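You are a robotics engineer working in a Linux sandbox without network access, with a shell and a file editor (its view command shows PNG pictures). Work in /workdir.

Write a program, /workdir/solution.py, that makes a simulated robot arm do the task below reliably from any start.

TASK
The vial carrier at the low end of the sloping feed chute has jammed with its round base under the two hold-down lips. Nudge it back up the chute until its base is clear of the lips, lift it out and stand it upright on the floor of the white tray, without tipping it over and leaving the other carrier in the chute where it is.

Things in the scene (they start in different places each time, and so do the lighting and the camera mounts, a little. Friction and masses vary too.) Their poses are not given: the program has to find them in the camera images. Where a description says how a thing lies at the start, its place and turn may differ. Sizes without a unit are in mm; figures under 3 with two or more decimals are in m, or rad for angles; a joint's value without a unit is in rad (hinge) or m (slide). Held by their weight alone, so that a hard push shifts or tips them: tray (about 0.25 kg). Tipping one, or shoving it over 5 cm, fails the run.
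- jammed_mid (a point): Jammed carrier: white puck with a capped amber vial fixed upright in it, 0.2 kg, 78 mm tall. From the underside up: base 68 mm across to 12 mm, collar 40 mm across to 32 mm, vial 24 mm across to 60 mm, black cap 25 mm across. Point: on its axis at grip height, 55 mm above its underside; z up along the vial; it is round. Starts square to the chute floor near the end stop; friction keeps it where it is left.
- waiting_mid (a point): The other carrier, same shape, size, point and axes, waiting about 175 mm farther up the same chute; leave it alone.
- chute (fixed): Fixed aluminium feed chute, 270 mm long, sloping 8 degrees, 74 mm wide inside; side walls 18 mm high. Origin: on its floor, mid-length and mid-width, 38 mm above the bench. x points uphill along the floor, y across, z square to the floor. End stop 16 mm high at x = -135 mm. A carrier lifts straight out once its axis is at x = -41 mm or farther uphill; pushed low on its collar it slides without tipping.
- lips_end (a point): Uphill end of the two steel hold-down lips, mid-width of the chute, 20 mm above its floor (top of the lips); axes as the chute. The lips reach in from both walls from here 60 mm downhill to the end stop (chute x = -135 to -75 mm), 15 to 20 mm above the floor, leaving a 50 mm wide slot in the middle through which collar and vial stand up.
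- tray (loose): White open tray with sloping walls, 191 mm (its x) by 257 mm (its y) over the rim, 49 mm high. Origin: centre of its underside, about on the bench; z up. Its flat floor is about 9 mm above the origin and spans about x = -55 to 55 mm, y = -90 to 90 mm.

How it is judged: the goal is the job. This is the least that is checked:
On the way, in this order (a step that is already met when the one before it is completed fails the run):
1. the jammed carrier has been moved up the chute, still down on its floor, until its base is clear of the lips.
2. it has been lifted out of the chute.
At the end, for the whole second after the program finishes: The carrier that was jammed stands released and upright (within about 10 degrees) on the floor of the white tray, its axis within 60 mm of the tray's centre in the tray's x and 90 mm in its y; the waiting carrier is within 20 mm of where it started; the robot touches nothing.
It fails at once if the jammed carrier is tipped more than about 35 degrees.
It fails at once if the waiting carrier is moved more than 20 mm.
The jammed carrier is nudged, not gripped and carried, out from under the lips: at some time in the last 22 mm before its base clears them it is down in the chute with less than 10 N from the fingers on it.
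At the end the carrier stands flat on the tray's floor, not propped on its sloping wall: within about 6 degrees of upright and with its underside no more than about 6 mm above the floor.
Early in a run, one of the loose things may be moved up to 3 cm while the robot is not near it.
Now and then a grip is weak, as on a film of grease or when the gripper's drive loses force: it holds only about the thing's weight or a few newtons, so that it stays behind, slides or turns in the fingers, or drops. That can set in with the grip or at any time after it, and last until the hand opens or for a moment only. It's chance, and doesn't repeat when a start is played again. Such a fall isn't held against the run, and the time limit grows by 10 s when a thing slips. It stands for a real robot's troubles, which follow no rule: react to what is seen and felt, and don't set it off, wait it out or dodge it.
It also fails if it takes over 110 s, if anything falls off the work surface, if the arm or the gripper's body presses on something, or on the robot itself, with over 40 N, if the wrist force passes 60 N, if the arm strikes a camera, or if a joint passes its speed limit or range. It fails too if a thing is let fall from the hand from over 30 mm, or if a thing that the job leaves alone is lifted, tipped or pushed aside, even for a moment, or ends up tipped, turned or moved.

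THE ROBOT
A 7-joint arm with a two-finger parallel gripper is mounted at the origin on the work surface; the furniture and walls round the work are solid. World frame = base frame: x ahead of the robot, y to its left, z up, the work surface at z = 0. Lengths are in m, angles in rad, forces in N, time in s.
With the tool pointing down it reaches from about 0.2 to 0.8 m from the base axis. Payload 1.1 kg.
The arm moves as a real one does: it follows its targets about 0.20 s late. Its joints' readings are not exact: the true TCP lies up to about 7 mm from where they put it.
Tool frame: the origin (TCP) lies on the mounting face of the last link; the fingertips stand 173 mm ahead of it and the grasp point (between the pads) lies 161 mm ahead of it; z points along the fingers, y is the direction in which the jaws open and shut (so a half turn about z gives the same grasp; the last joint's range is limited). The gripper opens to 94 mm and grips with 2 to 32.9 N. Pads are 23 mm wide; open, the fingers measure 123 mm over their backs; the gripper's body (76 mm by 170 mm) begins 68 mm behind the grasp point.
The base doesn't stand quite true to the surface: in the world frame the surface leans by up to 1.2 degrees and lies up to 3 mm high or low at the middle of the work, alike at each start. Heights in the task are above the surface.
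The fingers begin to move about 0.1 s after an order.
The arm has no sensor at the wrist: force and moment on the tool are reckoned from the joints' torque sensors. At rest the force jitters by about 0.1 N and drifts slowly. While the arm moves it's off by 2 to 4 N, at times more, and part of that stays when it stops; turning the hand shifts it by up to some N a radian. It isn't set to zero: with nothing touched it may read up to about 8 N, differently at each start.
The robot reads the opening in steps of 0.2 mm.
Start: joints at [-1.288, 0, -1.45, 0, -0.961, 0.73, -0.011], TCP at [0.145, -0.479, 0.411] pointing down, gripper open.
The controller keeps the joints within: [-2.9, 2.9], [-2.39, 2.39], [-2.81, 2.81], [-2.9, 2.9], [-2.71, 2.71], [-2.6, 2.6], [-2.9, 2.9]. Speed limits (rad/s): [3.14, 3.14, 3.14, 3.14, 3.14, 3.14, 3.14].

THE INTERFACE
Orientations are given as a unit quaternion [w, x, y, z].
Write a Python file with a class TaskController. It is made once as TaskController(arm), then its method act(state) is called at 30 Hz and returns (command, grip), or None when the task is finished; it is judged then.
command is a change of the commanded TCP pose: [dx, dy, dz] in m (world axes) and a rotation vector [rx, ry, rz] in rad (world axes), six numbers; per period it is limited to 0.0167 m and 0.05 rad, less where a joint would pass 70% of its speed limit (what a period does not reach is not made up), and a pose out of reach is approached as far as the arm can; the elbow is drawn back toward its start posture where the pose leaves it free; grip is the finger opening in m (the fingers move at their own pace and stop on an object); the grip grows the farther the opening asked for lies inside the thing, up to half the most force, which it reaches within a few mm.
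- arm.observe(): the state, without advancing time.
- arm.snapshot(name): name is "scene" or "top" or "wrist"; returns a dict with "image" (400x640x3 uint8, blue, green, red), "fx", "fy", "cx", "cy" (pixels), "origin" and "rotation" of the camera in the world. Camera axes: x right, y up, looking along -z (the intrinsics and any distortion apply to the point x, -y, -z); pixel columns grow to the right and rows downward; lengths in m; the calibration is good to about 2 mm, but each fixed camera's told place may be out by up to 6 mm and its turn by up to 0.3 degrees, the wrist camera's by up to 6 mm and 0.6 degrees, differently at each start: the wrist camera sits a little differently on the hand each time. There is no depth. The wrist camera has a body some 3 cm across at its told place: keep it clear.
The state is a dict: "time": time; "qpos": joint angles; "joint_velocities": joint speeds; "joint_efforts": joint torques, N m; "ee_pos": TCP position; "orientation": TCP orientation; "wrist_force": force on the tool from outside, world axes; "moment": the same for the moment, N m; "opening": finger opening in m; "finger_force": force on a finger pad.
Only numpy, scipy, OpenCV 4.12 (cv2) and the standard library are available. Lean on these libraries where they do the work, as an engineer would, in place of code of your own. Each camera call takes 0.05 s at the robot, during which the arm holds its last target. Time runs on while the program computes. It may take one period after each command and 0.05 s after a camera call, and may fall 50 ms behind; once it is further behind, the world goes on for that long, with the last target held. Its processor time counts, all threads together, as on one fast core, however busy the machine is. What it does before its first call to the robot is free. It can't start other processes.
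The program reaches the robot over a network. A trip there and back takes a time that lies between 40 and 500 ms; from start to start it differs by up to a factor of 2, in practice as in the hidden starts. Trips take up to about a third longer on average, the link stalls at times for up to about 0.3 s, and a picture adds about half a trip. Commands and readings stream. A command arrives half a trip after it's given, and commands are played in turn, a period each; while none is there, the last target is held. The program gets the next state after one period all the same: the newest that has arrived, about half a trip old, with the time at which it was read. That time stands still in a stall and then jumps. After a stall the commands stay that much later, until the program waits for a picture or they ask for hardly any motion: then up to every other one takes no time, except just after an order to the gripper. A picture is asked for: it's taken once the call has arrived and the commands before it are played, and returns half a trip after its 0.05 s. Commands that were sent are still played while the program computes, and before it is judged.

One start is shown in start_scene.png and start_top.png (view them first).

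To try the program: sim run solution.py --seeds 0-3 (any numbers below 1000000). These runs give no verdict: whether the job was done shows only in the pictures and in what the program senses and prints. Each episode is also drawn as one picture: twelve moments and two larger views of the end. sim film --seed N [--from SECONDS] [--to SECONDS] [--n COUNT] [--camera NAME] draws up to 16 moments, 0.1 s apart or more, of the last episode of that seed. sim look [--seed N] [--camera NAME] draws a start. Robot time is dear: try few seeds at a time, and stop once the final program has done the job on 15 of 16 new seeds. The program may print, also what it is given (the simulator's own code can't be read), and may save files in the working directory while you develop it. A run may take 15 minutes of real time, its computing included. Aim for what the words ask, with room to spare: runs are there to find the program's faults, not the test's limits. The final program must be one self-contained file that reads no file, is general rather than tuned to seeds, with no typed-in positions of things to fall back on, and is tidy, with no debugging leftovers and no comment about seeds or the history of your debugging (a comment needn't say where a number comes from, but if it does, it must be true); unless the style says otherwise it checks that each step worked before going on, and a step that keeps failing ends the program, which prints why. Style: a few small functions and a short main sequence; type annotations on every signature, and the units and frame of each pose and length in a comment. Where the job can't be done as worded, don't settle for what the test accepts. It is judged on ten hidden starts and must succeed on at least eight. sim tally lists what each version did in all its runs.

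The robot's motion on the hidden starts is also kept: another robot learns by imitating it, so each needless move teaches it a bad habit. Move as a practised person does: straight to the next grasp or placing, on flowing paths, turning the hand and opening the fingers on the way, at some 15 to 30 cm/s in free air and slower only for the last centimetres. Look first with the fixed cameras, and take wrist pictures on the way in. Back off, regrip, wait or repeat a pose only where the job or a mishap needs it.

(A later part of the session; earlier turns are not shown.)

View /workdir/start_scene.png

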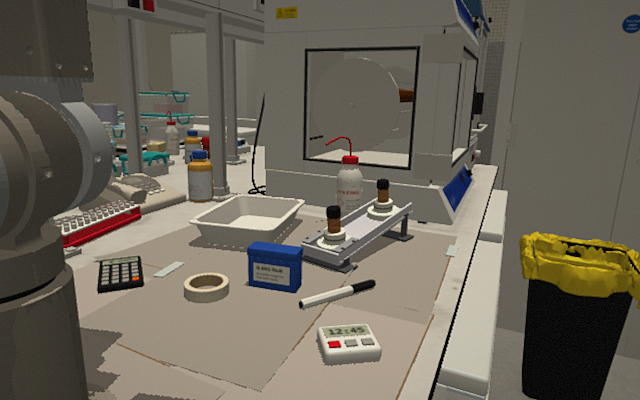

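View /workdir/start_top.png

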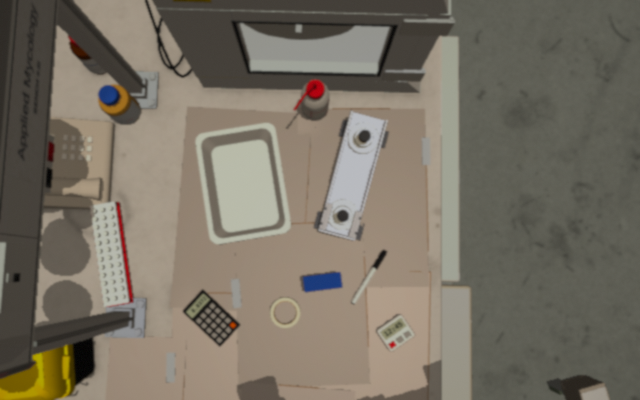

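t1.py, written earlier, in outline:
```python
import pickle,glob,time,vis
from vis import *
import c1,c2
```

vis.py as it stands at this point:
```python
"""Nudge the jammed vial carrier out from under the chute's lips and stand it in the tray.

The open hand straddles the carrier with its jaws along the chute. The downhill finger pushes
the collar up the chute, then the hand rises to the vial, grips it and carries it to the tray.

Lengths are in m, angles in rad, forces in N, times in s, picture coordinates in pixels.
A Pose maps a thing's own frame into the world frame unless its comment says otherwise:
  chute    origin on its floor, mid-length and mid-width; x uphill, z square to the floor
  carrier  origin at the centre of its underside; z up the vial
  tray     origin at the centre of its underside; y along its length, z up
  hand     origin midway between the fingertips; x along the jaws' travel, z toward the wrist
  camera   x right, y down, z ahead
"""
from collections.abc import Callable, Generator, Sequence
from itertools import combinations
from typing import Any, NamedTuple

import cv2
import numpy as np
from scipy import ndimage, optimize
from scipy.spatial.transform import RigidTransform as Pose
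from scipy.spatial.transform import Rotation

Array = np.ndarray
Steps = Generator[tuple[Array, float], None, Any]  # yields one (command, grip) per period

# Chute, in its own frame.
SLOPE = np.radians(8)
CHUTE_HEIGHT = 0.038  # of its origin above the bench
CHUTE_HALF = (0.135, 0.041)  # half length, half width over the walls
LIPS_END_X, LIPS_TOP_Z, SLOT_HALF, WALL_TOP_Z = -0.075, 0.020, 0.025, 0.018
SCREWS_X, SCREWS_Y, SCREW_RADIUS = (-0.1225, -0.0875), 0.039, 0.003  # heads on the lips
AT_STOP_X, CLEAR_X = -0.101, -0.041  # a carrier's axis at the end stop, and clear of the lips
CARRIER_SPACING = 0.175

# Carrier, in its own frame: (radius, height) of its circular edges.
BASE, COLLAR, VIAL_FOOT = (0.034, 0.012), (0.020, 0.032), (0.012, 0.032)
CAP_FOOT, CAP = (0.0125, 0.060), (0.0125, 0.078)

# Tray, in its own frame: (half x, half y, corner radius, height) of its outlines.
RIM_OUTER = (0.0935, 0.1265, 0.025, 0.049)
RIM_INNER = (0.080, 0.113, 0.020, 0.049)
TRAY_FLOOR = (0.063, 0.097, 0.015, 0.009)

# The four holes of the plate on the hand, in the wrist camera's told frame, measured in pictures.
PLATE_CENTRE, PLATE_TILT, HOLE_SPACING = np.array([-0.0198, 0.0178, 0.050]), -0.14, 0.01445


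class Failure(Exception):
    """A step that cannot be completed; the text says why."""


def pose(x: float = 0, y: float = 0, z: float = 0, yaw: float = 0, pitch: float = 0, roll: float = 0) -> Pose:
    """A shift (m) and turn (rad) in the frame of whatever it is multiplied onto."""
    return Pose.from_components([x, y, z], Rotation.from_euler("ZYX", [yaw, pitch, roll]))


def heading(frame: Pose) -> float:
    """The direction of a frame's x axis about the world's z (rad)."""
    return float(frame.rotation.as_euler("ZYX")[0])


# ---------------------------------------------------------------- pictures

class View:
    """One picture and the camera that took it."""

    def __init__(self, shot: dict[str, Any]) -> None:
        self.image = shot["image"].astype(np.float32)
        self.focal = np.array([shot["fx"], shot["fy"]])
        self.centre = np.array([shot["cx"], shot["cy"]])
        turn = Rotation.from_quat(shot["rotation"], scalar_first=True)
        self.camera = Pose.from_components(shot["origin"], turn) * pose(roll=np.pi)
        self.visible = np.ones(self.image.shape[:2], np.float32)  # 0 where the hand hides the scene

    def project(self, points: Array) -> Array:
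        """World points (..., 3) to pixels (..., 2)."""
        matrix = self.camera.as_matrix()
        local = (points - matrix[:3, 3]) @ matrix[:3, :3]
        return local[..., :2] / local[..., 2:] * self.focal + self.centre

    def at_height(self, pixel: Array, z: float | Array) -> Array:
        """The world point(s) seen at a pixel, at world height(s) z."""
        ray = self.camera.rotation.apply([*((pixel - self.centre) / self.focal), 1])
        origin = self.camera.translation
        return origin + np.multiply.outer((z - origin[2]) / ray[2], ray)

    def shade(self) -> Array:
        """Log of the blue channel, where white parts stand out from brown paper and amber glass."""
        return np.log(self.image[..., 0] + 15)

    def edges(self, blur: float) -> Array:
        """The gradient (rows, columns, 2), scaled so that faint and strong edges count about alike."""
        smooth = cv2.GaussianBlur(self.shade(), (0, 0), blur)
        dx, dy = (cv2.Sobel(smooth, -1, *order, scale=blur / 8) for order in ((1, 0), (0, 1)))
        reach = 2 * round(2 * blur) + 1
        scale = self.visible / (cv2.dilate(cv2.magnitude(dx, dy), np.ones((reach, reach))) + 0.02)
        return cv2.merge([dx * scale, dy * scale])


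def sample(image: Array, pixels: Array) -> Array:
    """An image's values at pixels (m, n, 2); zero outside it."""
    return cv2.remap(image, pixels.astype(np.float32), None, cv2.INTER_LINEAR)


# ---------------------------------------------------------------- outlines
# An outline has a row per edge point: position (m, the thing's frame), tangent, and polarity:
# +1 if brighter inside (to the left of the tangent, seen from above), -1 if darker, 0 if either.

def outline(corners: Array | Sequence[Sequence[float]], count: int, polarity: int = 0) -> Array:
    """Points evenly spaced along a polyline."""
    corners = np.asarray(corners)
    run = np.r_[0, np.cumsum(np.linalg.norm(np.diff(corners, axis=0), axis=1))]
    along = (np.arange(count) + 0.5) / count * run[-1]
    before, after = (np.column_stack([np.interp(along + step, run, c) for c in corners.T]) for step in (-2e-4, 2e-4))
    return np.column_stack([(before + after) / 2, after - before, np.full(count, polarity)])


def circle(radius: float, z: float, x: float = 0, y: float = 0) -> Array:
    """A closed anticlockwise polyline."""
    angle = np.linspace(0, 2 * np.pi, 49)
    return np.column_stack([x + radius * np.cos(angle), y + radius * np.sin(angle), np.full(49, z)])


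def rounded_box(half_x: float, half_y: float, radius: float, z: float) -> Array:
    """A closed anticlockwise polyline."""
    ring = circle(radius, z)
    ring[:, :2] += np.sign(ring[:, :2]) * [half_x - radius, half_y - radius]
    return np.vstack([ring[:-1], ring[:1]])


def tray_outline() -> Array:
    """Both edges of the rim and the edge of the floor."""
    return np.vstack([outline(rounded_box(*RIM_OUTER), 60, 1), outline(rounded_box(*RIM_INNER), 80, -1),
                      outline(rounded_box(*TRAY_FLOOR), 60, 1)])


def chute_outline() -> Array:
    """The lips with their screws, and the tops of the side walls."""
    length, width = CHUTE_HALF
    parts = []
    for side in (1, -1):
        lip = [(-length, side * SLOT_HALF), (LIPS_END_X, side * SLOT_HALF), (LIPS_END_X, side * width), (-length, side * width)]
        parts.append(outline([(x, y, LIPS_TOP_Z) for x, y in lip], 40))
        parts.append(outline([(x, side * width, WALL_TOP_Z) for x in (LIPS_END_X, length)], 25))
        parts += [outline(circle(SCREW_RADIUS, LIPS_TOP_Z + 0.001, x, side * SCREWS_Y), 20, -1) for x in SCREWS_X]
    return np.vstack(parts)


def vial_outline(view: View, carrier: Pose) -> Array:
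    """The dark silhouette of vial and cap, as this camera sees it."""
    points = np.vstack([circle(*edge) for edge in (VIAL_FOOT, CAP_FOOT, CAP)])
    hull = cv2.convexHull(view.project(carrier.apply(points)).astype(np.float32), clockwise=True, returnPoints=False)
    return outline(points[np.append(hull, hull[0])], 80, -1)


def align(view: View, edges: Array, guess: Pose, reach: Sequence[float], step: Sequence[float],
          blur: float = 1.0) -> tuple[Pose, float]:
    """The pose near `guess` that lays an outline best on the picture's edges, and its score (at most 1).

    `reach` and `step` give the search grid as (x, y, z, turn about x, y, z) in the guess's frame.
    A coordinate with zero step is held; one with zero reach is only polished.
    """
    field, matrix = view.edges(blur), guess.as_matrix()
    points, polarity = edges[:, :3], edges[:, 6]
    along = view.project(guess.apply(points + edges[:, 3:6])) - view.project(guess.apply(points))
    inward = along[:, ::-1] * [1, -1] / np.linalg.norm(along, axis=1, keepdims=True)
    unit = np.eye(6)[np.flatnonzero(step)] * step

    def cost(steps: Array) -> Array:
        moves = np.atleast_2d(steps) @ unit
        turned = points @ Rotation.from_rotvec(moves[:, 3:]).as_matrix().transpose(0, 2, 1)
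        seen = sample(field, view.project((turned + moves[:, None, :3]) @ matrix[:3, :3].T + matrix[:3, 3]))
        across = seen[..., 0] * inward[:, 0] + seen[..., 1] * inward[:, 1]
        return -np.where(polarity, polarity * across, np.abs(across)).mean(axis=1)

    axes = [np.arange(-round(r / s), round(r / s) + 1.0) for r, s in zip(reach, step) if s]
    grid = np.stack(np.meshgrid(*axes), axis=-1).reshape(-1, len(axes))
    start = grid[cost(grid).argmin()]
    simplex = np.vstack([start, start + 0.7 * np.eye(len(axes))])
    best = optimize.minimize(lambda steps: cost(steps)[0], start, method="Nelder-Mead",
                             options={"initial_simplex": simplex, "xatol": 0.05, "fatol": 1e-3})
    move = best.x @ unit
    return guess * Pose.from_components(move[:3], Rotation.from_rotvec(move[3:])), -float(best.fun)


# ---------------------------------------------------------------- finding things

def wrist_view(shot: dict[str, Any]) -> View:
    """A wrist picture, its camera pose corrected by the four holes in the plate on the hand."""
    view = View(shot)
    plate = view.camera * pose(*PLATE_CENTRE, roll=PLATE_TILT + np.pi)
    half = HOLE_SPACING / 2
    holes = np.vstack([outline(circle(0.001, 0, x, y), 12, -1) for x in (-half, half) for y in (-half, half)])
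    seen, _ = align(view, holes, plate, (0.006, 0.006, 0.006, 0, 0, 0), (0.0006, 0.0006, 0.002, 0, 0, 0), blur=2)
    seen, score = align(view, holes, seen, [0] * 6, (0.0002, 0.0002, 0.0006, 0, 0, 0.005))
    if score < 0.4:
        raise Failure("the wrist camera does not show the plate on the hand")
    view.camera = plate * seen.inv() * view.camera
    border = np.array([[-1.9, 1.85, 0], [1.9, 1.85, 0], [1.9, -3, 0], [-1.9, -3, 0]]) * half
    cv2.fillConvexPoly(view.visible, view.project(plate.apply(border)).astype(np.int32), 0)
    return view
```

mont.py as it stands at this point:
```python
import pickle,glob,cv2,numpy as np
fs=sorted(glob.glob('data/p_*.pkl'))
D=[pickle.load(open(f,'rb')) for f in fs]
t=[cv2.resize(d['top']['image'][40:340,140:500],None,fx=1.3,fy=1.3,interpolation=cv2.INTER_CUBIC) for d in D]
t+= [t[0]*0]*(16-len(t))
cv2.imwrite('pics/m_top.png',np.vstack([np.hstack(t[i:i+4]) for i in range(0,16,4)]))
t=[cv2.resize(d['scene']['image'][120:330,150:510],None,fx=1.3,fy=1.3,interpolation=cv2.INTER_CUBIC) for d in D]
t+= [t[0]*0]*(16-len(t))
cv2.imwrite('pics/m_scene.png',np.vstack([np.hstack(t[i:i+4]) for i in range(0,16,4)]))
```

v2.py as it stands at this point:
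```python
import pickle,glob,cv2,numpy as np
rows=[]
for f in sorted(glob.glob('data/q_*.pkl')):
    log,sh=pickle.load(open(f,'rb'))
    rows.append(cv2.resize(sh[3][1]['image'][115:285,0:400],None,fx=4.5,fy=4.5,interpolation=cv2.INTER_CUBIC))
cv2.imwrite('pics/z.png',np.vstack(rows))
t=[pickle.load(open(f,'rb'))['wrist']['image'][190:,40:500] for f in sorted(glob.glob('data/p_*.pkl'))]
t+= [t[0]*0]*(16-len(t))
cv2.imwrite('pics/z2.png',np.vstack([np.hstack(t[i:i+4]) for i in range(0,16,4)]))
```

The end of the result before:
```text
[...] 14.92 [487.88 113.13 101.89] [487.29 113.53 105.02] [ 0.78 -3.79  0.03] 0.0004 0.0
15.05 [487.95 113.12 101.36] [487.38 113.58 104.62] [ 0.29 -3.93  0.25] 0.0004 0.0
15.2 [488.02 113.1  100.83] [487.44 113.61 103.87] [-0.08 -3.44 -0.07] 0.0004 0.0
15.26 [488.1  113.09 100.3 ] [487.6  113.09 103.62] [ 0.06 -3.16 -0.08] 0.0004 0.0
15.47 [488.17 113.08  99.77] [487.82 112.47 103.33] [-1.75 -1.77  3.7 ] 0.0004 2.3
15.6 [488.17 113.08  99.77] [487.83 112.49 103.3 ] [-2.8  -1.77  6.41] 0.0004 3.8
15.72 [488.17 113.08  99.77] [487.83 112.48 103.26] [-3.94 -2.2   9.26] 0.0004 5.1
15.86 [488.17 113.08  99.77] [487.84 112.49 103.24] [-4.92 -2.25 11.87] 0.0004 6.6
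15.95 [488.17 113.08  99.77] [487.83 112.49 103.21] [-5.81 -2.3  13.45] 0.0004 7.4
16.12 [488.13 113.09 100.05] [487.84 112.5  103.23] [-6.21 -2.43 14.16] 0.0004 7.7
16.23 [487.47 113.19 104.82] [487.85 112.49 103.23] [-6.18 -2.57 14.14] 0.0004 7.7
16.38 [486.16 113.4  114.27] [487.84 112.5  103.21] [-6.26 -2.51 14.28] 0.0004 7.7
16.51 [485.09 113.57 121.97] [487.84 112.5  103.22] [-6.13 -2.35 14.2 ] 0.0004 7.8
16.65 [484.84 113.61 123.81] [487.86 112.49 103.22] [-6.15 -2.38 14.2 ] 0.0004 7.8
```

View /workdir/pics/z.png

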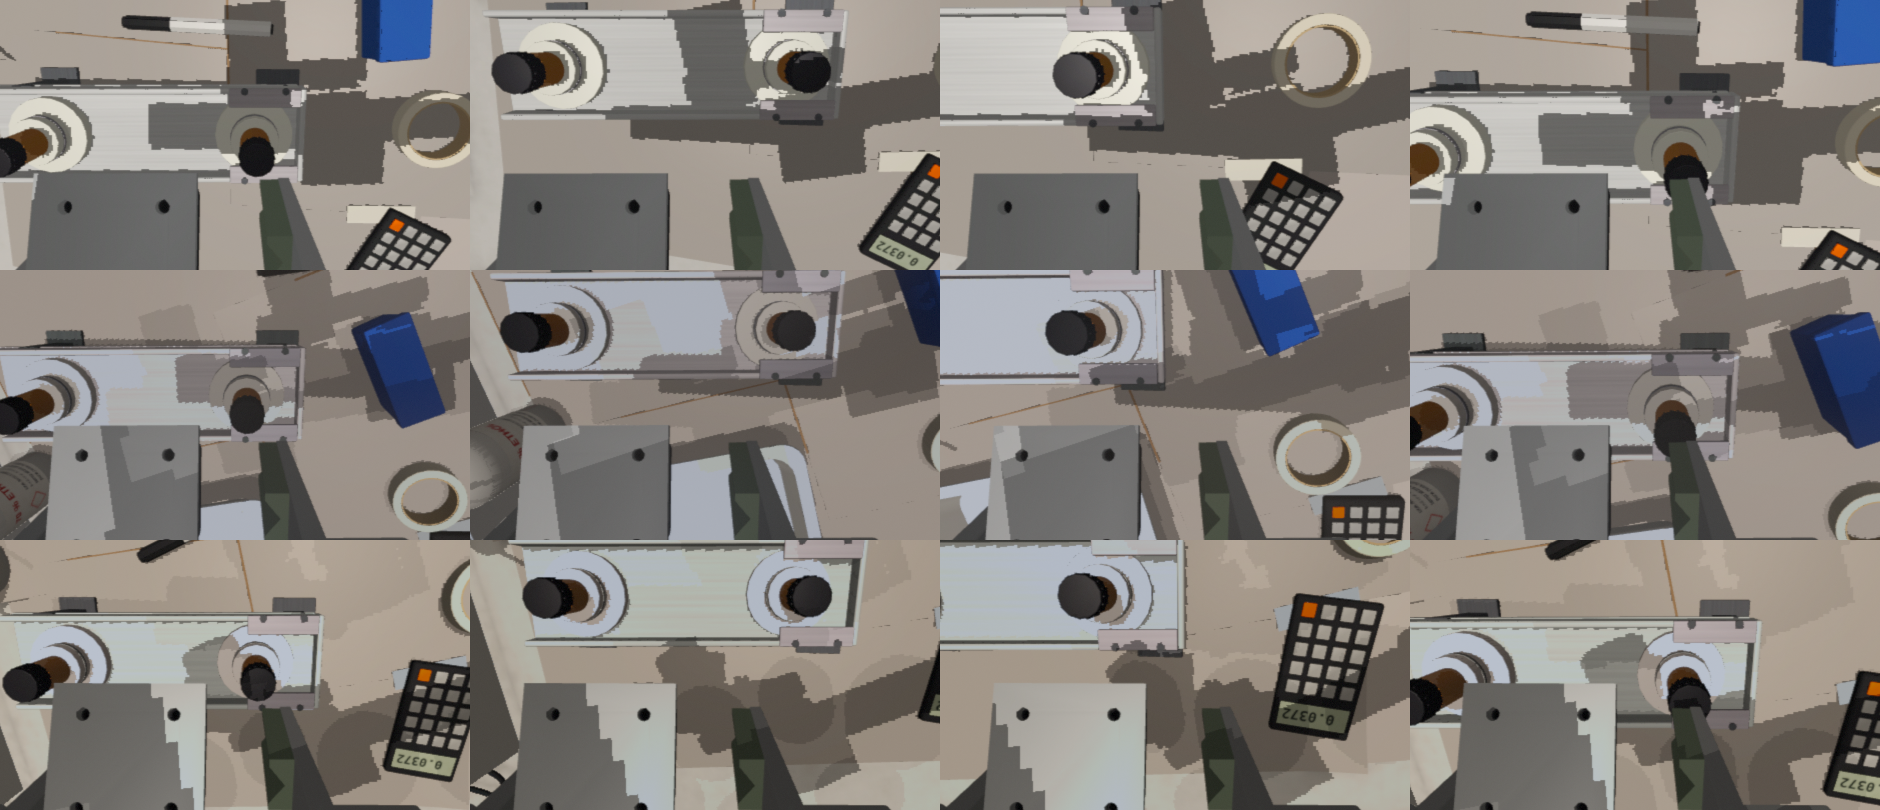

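```bash
cd /workdir; cat > t2.py <<'E'
from t1 import *
touch=[(459.03,63.5,100.6),(480.85,-47.14,98.85),(487.6,113.1,103.5)]
ims=[]
for f,tc in zip(sorted(glob.glob('data/r_*.pkl')),touch):
    log,sh=pickle.load(open(f,'rb'))
    o=c1.find_vials(c1.View(sh[0][1]),c1.View(sh[1][1])); a,b=sorted([o[0][3],o[1][3]],key=lambda p:p[2]); yaw=np.arctan2(*(b-a)[1::-1])
    g=pose(*a,yaw,-SLOPE)*pose(0,0,-.078); print(a*1000,np.degrees(yaw))
    for k in (2,3,4,5):
        w=wrist_view(sh[k][1]); t=time.process_time()
        c,s=align(w,vial_outline(w,g),g,(.03,.03,0,0,0,0),(.002,.002,0,0,0,0),2)
        E=chute_outline(); E[:,0]-=-.095
        ch,s2=align(w,E,c,(.012,.008,.012,0,0,.02),(.002,.002,.004,0,0,.02),1.5)
        ch,s2=align(w,E,ch,(0,0,.004,0,0,.01),(.0005,.0005,.001,0,0,.005),1.)
        c,s3=align(w,vial_outline(w,ch),ch,(.01,.005,0,0,0,0),(.0015,.0015,0,0,0,0))
        print(np.array([s,s2,s3]),ch.translation*1000,round(np.degrees(heading(ch)),1),(ch.inv()*c).translation*1000,'touch',ch.inv().apply(np.array(tc)/1000)*1000,round(time.process_time()-t,2))
        if k in (2,3):
            X,Y=np.meshgrid(np.arange(-145,-45,1/6)/1000,np.arange(50,-50,-1/6)/1000)
            r=sample(w.image,w.project((ch*pose(.095)).apply(np.stack([X,Y,X*0+.02],-1).reshape(-1,3)).reshape(*X.shape,3))).astype(np.uint8)
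            for p in chute_outline(): cv2.circle(r,(int((p[0]*1000+145)*6),int((50-p[1]*1000)*6)),1,(0,255,0),-1)
            ims.append(r)
cv2.imwrite('pics/z.png',np.vstack([np.hstack(ims[::2]),np.hstack(ims[1::2])]))
E
python3 t2.py
```

View /workdir/pics/z.png

```text
[459.    63.86 100.  ] 3.2084862559942353
[0.83 0.48 0.65] [468.41  66.02  26.22] 3.3 [-0.86  0.07 -0.  ] touch [ 0.93 -1.99 74.98] 0.15
[0.85 0.58 0.72] [470.    67.12  25.51] 3.2 [-1.3  -0.84  0.  ] touch [-0.6  -3.   75.91] 0.09
[0.84 0.56 0.71] [468.83  67.46  24.77] 3.3 [-1.49 -0.77  0.  ] touch [ 0.64 -3.4  76.49] 0.09
[0.74 0.45 0.65] [468.64  65.99  26.06] 3.3 [-1.55  0.81 -0.  ] touch [ 0.73 -1.95 75.17] 0.09
[480.66 -47.15 100.  ] -16.960072226490485
[0.81 0.47 0.71] [487.29 -53.97  23.66] -17.1 [5.97 0.08 0.  ] touch [ 2.38  4.66 75.59] 0.09
[0.85 0.58 0.74] [488.81 -54.    22.44] -16.9 [5.68 0.35 0.  ] touch [ 1.11  4.23 77.  ] 0.09
[0.85 0.56 0.75] [487.73 -53.34  22.13] -17.0 [5.72 0.31 0.  ] touch [ 2.37  3.92 77.15] 0.1
[0.74 0.48 0.69] [487.52 -54.14  22.2 ] -17.0 [5.65 1.52 0.  ] touch [ 2.32  4.75 77.08] 0.1
[487.58 113.17 104.  ] -8.995151141647572
[0.8  0.52 0.76] [482.31 109.39  23.19] -8.9 [13.17  0.22  0.  ] touch [15.79  4.46 78.88] 0.1
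[0.82 0.59 0.69] [483.1  109.49  25.02] -8.9 [12.78  0.15  0.  ] touch [14.78  4.25 77.18] 0.1
[0.81 0.55 0.37] [482.2  109.93  24.87] -8.9 [0.95 2.56 0.  ] touch [15.75  3.94 77.19] 0.09
[0.69 0.47 0.65] [482.49 109.15  24.16] -8.8 [12.45  1.35  0.  ] touch [15.45  4.66 77.95] 0.09
```

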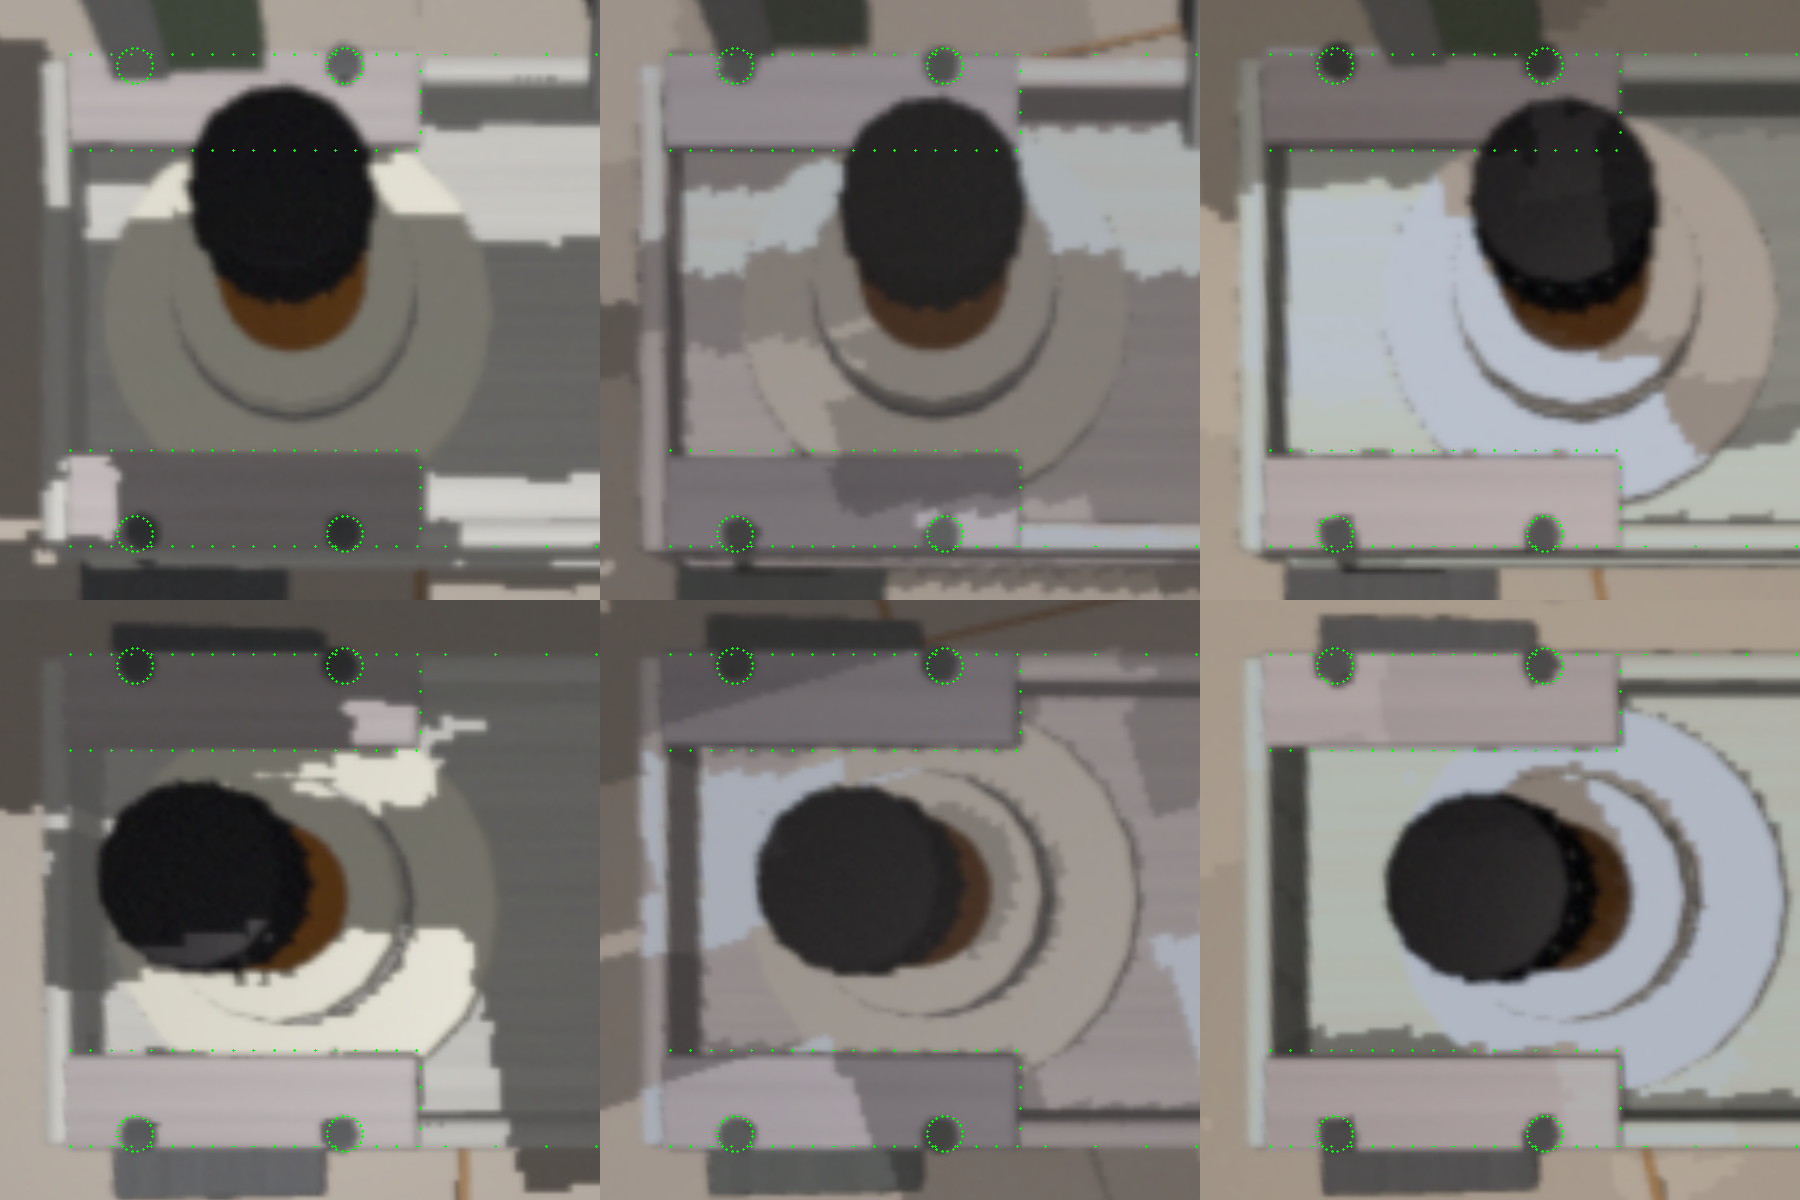

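```bash
cd /workdir; python3 - <<'E'
s=open('vis.py').read()
s=s.replace("RIM_OUTER = (0.0935, 0.1265,","RIM_OUTER = (0.091, 0.126,").replace("RIM_INNER = (0.080, 0.113,","RIM_INNER = (0.0784, 0.1136,").replace("TRAY_FLOOR = (0.063, 0.097,","TRAY_FLOOR = (0.0653, 0.100,")
s=s.replace("SLOT_HALF, WALL_TOP_Z = -0.075, 0.020, 0.025,","SLOT_HALF, WALL_TOP_Z = -0.075, 0.020, 0.0255,")
s=s.replace("from collections.abc","from collections import deque\nfrom collections.abc").replace("import combinations","import permutations").replace("from scipy import ndimage, optimize","from scipy import optimize")
s=s.replace('''

class Failure''','''
# Hand and motion.
TCP_IN_HAND = Pose.from_components([0, 0, 0.173], Rotation.from_matrix([[0, 1, 0], [1, 0, 0], [0, 0, -1]]))
PERIOD = 1 / 30
FAST, MEDIUM, PUSHING, SLOW, TURNING = 0.28, 0.16, 0.08, 0.04, 0.9  # m/s; TURNING in rad/s
OPEN, SHUT = 0.060, 0.012  # openings asked for: round the collar, and well inside the vial
PUSH_Z, GRIP_Z, ABOVE_Z = 0.0215, 0.039, 0.092  # fingertips above the carrier's underside
VIEWPOINT = (0.020, 0.015, 0.128)  # fingertips in the carrier's frame, where the hand does not hide it
NUDGED_X = CLEAR_X + 0.011  # where the nudge leaves the carrier's axis, chute frame
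CARRY_Z = 0.090  # the carried underside above the bench
BUMP = 15.0  # change of wrist force that means the hand has met something
ATTEMPTS = 4


class Failure''')
s+='''

def find_carriers(top: View, scene: View) -> tuple[Pose, Pose]:
    """The jammed and the waiting carrier: two black caps from above, told apart from the side."""
    grey = np.log(cv2.cvtColor(top.image, cv2.COLOR_BGR2GRAY) + 10)
    spot = cv2.GaussianBlur(grey, (0, 0), 7) - cv2.GaussianBlur(grey, (0, 0), 3)
    peaks = np.argwhere((spot == cv2.dilate(spot, np.ones((9, 9)))) & (spot > 0.2))
    low_z = CHUTE_HEIGHT + AT_STOP_X * np.sin(SLOPE) + CAP[1]
    caps = [(spot[v, u], *top.at_height(np.array([u, v]), low_z + np.array([0, CARRIER_SPACING * np.sin(SLOPE)])))
            for v, u in peaks]
    caps = [cap for cap in caps if 0.2 < np.hypot(*cap[1][:2]) < 0.85]
    pairs = [(min(dark_a, dark_b), low, high) for (dark_a, low, _), (dark_b, _, high) in permutations(caps, 2)
             if abs(np.linalg.norm(high - low) - CARRIER_SPACING) < 0.05]
    found = []
    for darkness, low, high in sorted(pairs, key=lambda pair: -pair[0])[:4]:
        uphill = np.arctan2(high[1] - low[1], high[0] - low[0])
        both = [pose(*cap, uphill, -SLOPE) * pose(z=-CAP[1]) for cap in (low, high)]
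        edges = [moved(vial_outline(scene, carrier), pose(*-low) * carrier) for carrier in both]
        _, score = align(scene, np.vstack(edges), pose(*low), (0, 0.018, 0.012, 0, 0, 0), (0, 0.003, 0.003, 0, 0, 0), 1.5)
        found.append((score + darkness, score, both))
    if not found or max(found, key=lambda f: f[0])[1] < 0.25:
        raise Failure("the fixed cameras do not show two carriers in a chute")
    return tuple(max(found, key=lambda f: f[0])[2])


def find_tray(top: View) -> Pose:
    """The tray anywhere in the top picture: its outline is correlated with the edges at every turn."""
    edges, middle = tray_outline(), top.at_height(top.centre, 0.0)
    field = cv2.split(cv2.resize(top.edges(2.0), None, fx=0.5, fy=0.5, interpolation=cv2.INTER_AREA))
    found = []
    for yaw in np.radians(np.arange(0, 180, 7.5)):
        pixels, inward = seen_as(top, edges, pose(*middle, yaw))
        columns, rows = np.round((pixels - top.centre) / 2 + 40).astype(int).T
        kernels = np.zeros((81, 81, 2), np.float32)
        np.add.at(kernels, (rows, columns), inward * edges[:, 6:])
        match = sum(cv2.filter2D(part, -1, kernel) for part, kernel in zip(field, cv2.split(kernels)))
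        _, best, _, place = cv2.minMaxLoc(match)
        found.append((best, pose(*top.at_height(2 * np.array(place), 0.0), yaw)))
    guess = max(found, key=lambda f: f[0])[1]
    tray, score = align(top, edges, guess, (0.024, 0.024, 0, 0, 0, 0.06), (0.004, 0.004, 0, 0, 0, 0.06), 1.5)
    if score < 0.35:
        raise Failure("the top camera does not show the tray")
    return tray


def find_chute(view: View, jammed: Pose) -> tuple[Pose, Pose]:
    """The chute and the carrier under its lips, from a wrist picture and a rough pose of that carrier."""
    jammed, _ = align(view, vial_outline(view, jammed), jammed, (0.04, 0.03, 0, 0, 0, 0), (0.002, 0.002, 0, 0, 0, 0), 2)
    edges = moved(chute_outline(), pose(-LIPS_END_X))
    lips, _ = align(view, edges, jammed, (0.03, 0.008, 0.012, 0, 0, 0), (0.002, 0.002, 0.004, 0, 0, 0.02), 1.5)
    lips, score = align(view, edges, lips, (0, 0, 0.004, 0, 0, 0.01), (0.0005, 0.0005, 0.001, 0, 0, 0.005))
    guess = lips * pose((lips.inv() * jammed).translation[0])
    jammed, vial_score = align(view, vial_outline(view, guess), guess, (0.006, 0.004, 0, 0, 0, 0), (0.001, 0.001, 0, 0, 0, 0))
    if score < 0.32 or vial_score < 0.4:
        raise Failure("the wrist camera does not show the carrier under the lips")
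    return lips * pose(-LIPS_END_X), jammed


def refine_tray(view: View, tray: Pose) -> Pose:
    """The tray in a wrist picture; it may have been moved since it was last seen."""
    edges = tray_outline()
    tray, _ = align(view, edges, tray, (0.045, 0.045, 0, 0, 0, 0.18), (0.005, 0.005, 0, 0, 0, 0.06), 3)
    tray, _ = align(view, edges, tray, (0.004, 0.004, 0.009, 0, 0, 0), (0.002, 0.002, 0.003, 0, 0, 0.02), 2)
    tray, score = align(view, edges, tray, [0] * 6, (0.001, 0.001, 0.001, 0.01, 0.01, 0.005))
    if score < 0.25:
        raise Failure("the wrist camera does not show the tray")
    return tray


# ---------------------------------------------------------------- motion

class Leg(NamedTuple):
    """A straight piece of the hand's path."""
    goal: Pose  # hand
    speed: float  # m/s
    grip: float  # finger opening asked for on the way


class Robot:
    """The arm's newest state, and the hand pose and finger opening last commanded."""

    def __init__(self, arm: Any) -> None:
        self.arm, self.state = arm, arm.observe()
        self.target, self.grip = self.hand(), self.state["opening"]

    def hand(self) -> Pose:
        """The hand's pose as the joints read."""
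        turn = Rotation.from_quat(self.state["orientation"], scalar_first=True)
        return Pose.from_components(self.state["ee_pos"], turn) * TCP_IN_HAND.inv()

    def holding(self) -> bool:
        """Whether the fingers stand as wide as the vial."""
        return 0.019 < self.state["opening"] < 0.030

    def look(self) -> View:
        """A wrist picture, taken when the commands sent so far have been played."""
        return wrist_view(self.arm.snapshot("wrist"))

    def command(self, hand: Pose) -> tuple[Array, float]:
        """The command that makes `hand` the target."""
        old, new = self.target * TCP_IN_HAND, hand * TCP_IN_HAND
        self.target = hand
        return np.r_[new.translation - old.translation, (new.rotation * old.rotation.inv()).as_rotvec()], self.grip

    def move(self, legs: Sequence[Leg], stop: Callable[[], bool] = lambda: False) -> Steps:
        """Flow through the legs with rounded corners; brake and return False if `stop` says so."""
        start = self.target.rotation
        path, grips = [np.r_[self.target.translation, 0, 0, 0]], []
        for goal, speed, grip in legs:
            end = np.r_[goal.translation, (goal.rotation * start.inv()).as_rotvec()]
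            shift, turn = np.linalg.norm((end - path[-1]).reshape(2, 3), axis=1)
            count = max(1, round(max(shift / speed, turn / TURNING) / PERIOD))
            path += list(np.linspace(path[-1], end, count + 1)[1:])
            grips += [grip] * count
        weights = np.hanning(14)[1:-1]
        recent = deque([path[0]] * len(weights), maxlen=len(weights))

        def advance(point: Array) -> tuple[Array, float]:
            recent.append(point)
            smooth = np.average(recent, axis=0, weights=weights)
            return self.command(Pose.from_components(smooth[:3], Rotation.from_rotvec(smooth[3:]) * start))

        stopped = False
        for point, self.grip in zip(path[1:], grips):
            yield advance(point)
            if stopped := stop():
                break
        for _ in weights[1:]:
            yield advance(recent[-1])
        return not (stopped or stop())

    def wait(self, done: Callable[[], bool], limit: float) -> Steps:
        """Hold still until `done`, for at most `limit` seconds; return whether it came true."""
        for _ in range(round(limit / PERIOD)):
            if done():
                return True
            yield np.zeros(6), self.grip
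        return False

    def bump_guard(self) -> Callable[[], bool]:
        """A test of whether the wrist force has changed much since now."""
        rest = np.array(self.state["wrist_force"])
        return lambda: bool(np.linalg.norm(self.state["wrist_force"] - rest) > BUMP)


# ---------------------------------------------------------------- the job

def nudge(robot: Robot, chute: Pose, carrier: Pose) -> Steps:
    """Straddle the carrier, push its collar uphill with the downhill finger and rise to the vial."""
    x, y, _ = (chute.inv() * carrier).translation
    slack = OPEN / 2 - COLLAR[0]  # how far the hand leads the carrier while the finger touches it
    legs = [Leg(chute * pose(x + 0.002, y, ABOVE_Z), MEDIUM, OPEN),
            Leg(chute * pose(x + 0.002, y, PUSH_Z + 0.012), MEDIUM, OPEN),
            Leg(chute * pose(x + 0.002, y, PUSH_Z), PUSHING, OPEN),
            Leg(chute * pose(x + slack + 0.003, y, PUSH_Z), 0.06, OPEN),
            Leg(chute * pose(NUDGED_X + slack - 0.006, 0, PUSH_Z), PUSHING, OPEN),
            Leg(chute * pose(NUDGED_X + slack + 0.002, 0, PUSH_Z), SLOW, OPEN),
            Leg(chute * pose(NUDGED_X, 0, GRIP_Z), PUSHING, OPEN)]
    if not (yield from robot.move(legs, robot.bump_guard())):
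        raise Failure("the hand met something while nudging")
    return chute * pose(NUDGED_X)


def job(robot: Robot) -> Steps:
    top, scene = View(robot.arm.snapshot("top")), View(robot.arm.snapshot("scene"))
    carrier, waiting = find_carriers(top, scene)
    tray = find_tray(top)
    yield from robot.move([Leg(carrier * pose(*VIEWPOINT), FAST, OPEN)])
    chute, carrier = find_chute(robot.look(), carrier)
    carrier = yield from nudge(robot, chute, carrier)
    robot.grip = SHUT
    yield from robot.wait(lambda: robot.holding() and robot.state["finger_force"] > 8, 2.0)
    robot.look()
    yaw = heading(tray) + np.pi / 2
    yaw -= np.pi * round((yaw - heading(chute)) / np.pi)
    side = np.sign(chute.inv().apply(tray.translation)[1])
    yield from robot.move([Leg(carrier * pose(z=GRIP_Z + 0.01), PUSHING, SHUT), Leg(carrier * pose(z=GRIP_Z + 0.05), MEDIUM, SHUT),
        Leg(carrier * pose(0.008, side * 0.04, GRIP_Z + 0.06), FAST, SHUT),
        Leg(pose(*tray.translation[:2], CARRY_Z + GRIP_Z, yaw), FAST, SHUT)])
    tray = refine_tray(robot.look(), tray)
    spot = pose(*tray.apply([0, 0, TRAY_FLOOR[3]]), yaw)
    yield from robot.move([Leg(spot * pose(z=GRIP_Z + 0.010), MEDIUM, SHUT), Leg(spot * pose(z=GRIP_Z - 0.001), SLOW, SHUT)])
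    yield from robot.wait(lambda: False, 1.0)
    robot.grip = OPEN
    yield from robot.wait(lambda: robot.state["opening"] > 0.035, 2.0)
    yield from robot.move([Leg(spot * pose(z=ABOVE_Z), MEDIUM, OPEN), Leg(spot * pose(*VIEWPOINT), MEDIUM, OPEN)])
    robot.look()


class TaskController:
    """Plays the job, one command per period."""

    def __init__(self, arm: Any) -> None:
        self.robot = Robot(arm)
        self.steps = job(self.robot)

    def act(self, state: dict[str, Any]) -> tuple[Array, float] | None:
        """The next command, or None when the job is done or given up."""
        self.robot.state = state
        try:
            return next(self.steps, None)
        except Failure as failure:
            print(f"Stopped: {failure}.")
            return None
'''
s=s.replace('''def align(''','''def moved(edges: Array, frame: Pose) -> Array:
    """An outline carried into another frame."""
    return np.column_stack([frame.apply(edges[:, :3]), frame.rotation.apply(edges[:, 3:6]), edges[:, 6]])


def seen_as(view: View, edges: Array, frame: Pose) -> tuple[Array, Array]:
    """An outline's pixels and its unit normals in the picture, pointing inward."""
    pixels = view.project(frame.apply(edges[:, :3]))
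    along = view.project(frame.apply(edges[:, :3] + edges[:, 3:6])) - pixels
    return pixels, along[:, ::-1] * [1, -1] / np.linalg.norm(along, axis=1, keepdims=True)


def align(''')
s=s.replace('''    along = view.project(guess.apply(points + edges[:, 3:6])) - view.project(guess.apply(points))
    inward = along[:, ::-1] * [1, -1] / np.linalg.norm(along, axis=1, keepdims=True)
''','''    _, inward = seen_as(view, edges, guess)
''')
open('solution.py','w').write(s)
E
cat > t3.py <<'E'
import pickle,glob,time,solution
from solution import *
np.set_printoptions(precision=2,suppress=True,linewidth=200)
al=solution.align; S=[]
def spy(*a,**k):
    r=al(*a,**k); S.append(r[1]); return r
solution.align=spy
def P(p): return np.r_[p.translation*1000,p.rotation.as_euler('ZYX',degrees=True)]
if __name__=='__main__':
  for f in sorted(glob.glob('data/p_*.pkl')):
    d=pickle.load(open(f,'rb')); S.clear(); t=time.process_time(); top=View(d['top'])
    a,b=find_carriers(top,View(d['scene'])); t1=time.process_time(); tr=find_tray(top)
    print(P(a)[:4],P(tr)[:4],np.array(S),round(t1-t,2),round(time.process_time()-t1,2))
  for f in sorted(glob.glob('data/q_*.pkl')):
    log,sh=pickle.load(open(f,'rb')); S.clear()
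    tr=find_tray(View(sh[0][1])); t=time.process_time(); w=wrist_view(sh[-1][1]);print(P(tr))
    for o in (pose(),pose(.03,0,0,.1),pose(0,-.03,0,-.1)): print(P(refine_tray(w,tr*o)),np.array(S[-3:]),time.process_time()-t)
E
python3 t3.py
cat > wrap_tail.py <<'E'

import pickle, time as _t
_al = align
def align(*a, **k):
    r = _al(*a, **k); _LOG['scores'].append(round(r[1], 2)); return r
_LOG = {'states': [], 'shots': [], 'scores': []}
class _Arm:
    def __init__(s, a): s.a = a
    def observe(s): return s.a.observe()
    def snapshot(s, n):
        d = s.a.snapshot(n); _LOG['shots'].append((n, d, len(_LOG['states']))); return d
_TC = TaskController
class TaskController(_TC):
    def __init__(s, arm): super().__init__(_Arm(arm))
    def act(s, st):
        r = None
        try:
            r = super().act(st)
        finally:
            _LOG['states'].append((st, s.robot.target.as_matrix(), s.robot.grip))
            if r is None:
                name = f'/workdir/data/s_{_t.time():.3f}.pkl'
                print(name, _LOG['scores']); pickle.dump(_LOG, open(name, 'wb'))
        return r
E
```

```text
[514.03  59.6   24.7   18.19] [ 613.5  -143.4     0.     91.23] [0.31 0.76 0.34 0.43 0.83] 0.08 0.18
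[ 482.32 -137.31   24.7   -20.21] [551.54 193.58   0.    96.8 ] [0.25 0.74 0.24 0.31 0.7 ] 0.06 0.19
[469.74  64.35  24.7    3.24] [ 594.7  -201.86    0.     87.03] [0.32 0.75 0.22 0.26 0.81] 0.07 0.19
[ 554.51 -167.99   24.7   -16.56] [633.02 177.47   0.    85.34] [0.3  0.8  0.33 0.21 0.67] 0.08 0.28
[490.92 -50.27  24.7  -16.96] [606.09 140.18   0.    87.01] [0.26 0.75 0.12 0.31 0.84] 0.11 0.28
[498.49 111.67  24.7   -9.01] [ 629.94 -160.44    0.     84.86] [0.31 0.73 0.2  0.38 0.82] 0.1 0.23
[478.12 194.63  24.7   -7.48] [ 598.62 -186.82    0.     93.75] [0.36 0.77 0.13 0.04 0.78] 0.08 0.28
[517.69 155.84  24.7  -10.94] [ 606.82 -150.87    0.     98.56] [0.35 0.72 0.21 0.38 0.84] 0.11 0.28
[479.68 157.45  24.7   11.36] [ 640.46 -191.58    0.     99.89] [0.35 0.71 0.26 0.43 0.8 ] 0.07 0.16
[ 520.63 -153.62   24.7    10.92] [572.05 203.02   0.    90.67] [0.35 0.76 0.15 0.37 0.77] 0.05 0.17
[ 543.85 -155.48   24.7   -14.46] [563.   150.16   0.    98.62] [0.32 0.79 0.38 0.42 0.82] 0.04 0.14
[ 516.62 -116.18   24.7   -18.15] [478.41 170.93   0.    86.63] [0.31 0.77 0.2  0.39 0.77] 0.05 0.17
[506.8  140.38  24.7  -13.41] [579.72 -87.05   0.    86.07] [0.3  0.7  0.42 0.35 0.83] 0.07 0.19
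[448.45 152.01  24.7   -9.95] [ 597.91 -153.34    0.     84.27] [0.26 0.76 0.06 0.12 0.81] 0.07 0.2
[ 594.7  -201.86    0.     87.03    0.      0.  ]
[ 611.5  -207.12   -5.15   86.94   -1.64    0.69] [0.31 0.38 0.35] 0.18301905499999993
[ 611.54 -207.26   -5.15   87.01   -1.48    0.94] [0.29 0.38 0.35] 0.27091267999999946
[ 611.54 -207.31   -5.1    86.97   -1.36    1.04] [0.31 0.38 0.35] 0.35583156900000024
[606.09 140.18   0.    87.01   0.     0.  ]
[626.58 126.31  -0.4   87.38  -1.49   0.15] [0.53 0.5  0.43] 0.11937897099999972
[626.72 126.47  -0.4   87.37  -1.9   -0.11] [0.52 0.5  0.43] 0.20655038099999956
[626.63 126.23  -0.23  87.36  -1.46   0.3 ] [0.52 0.5  0.43] 0.2934831769999997
```

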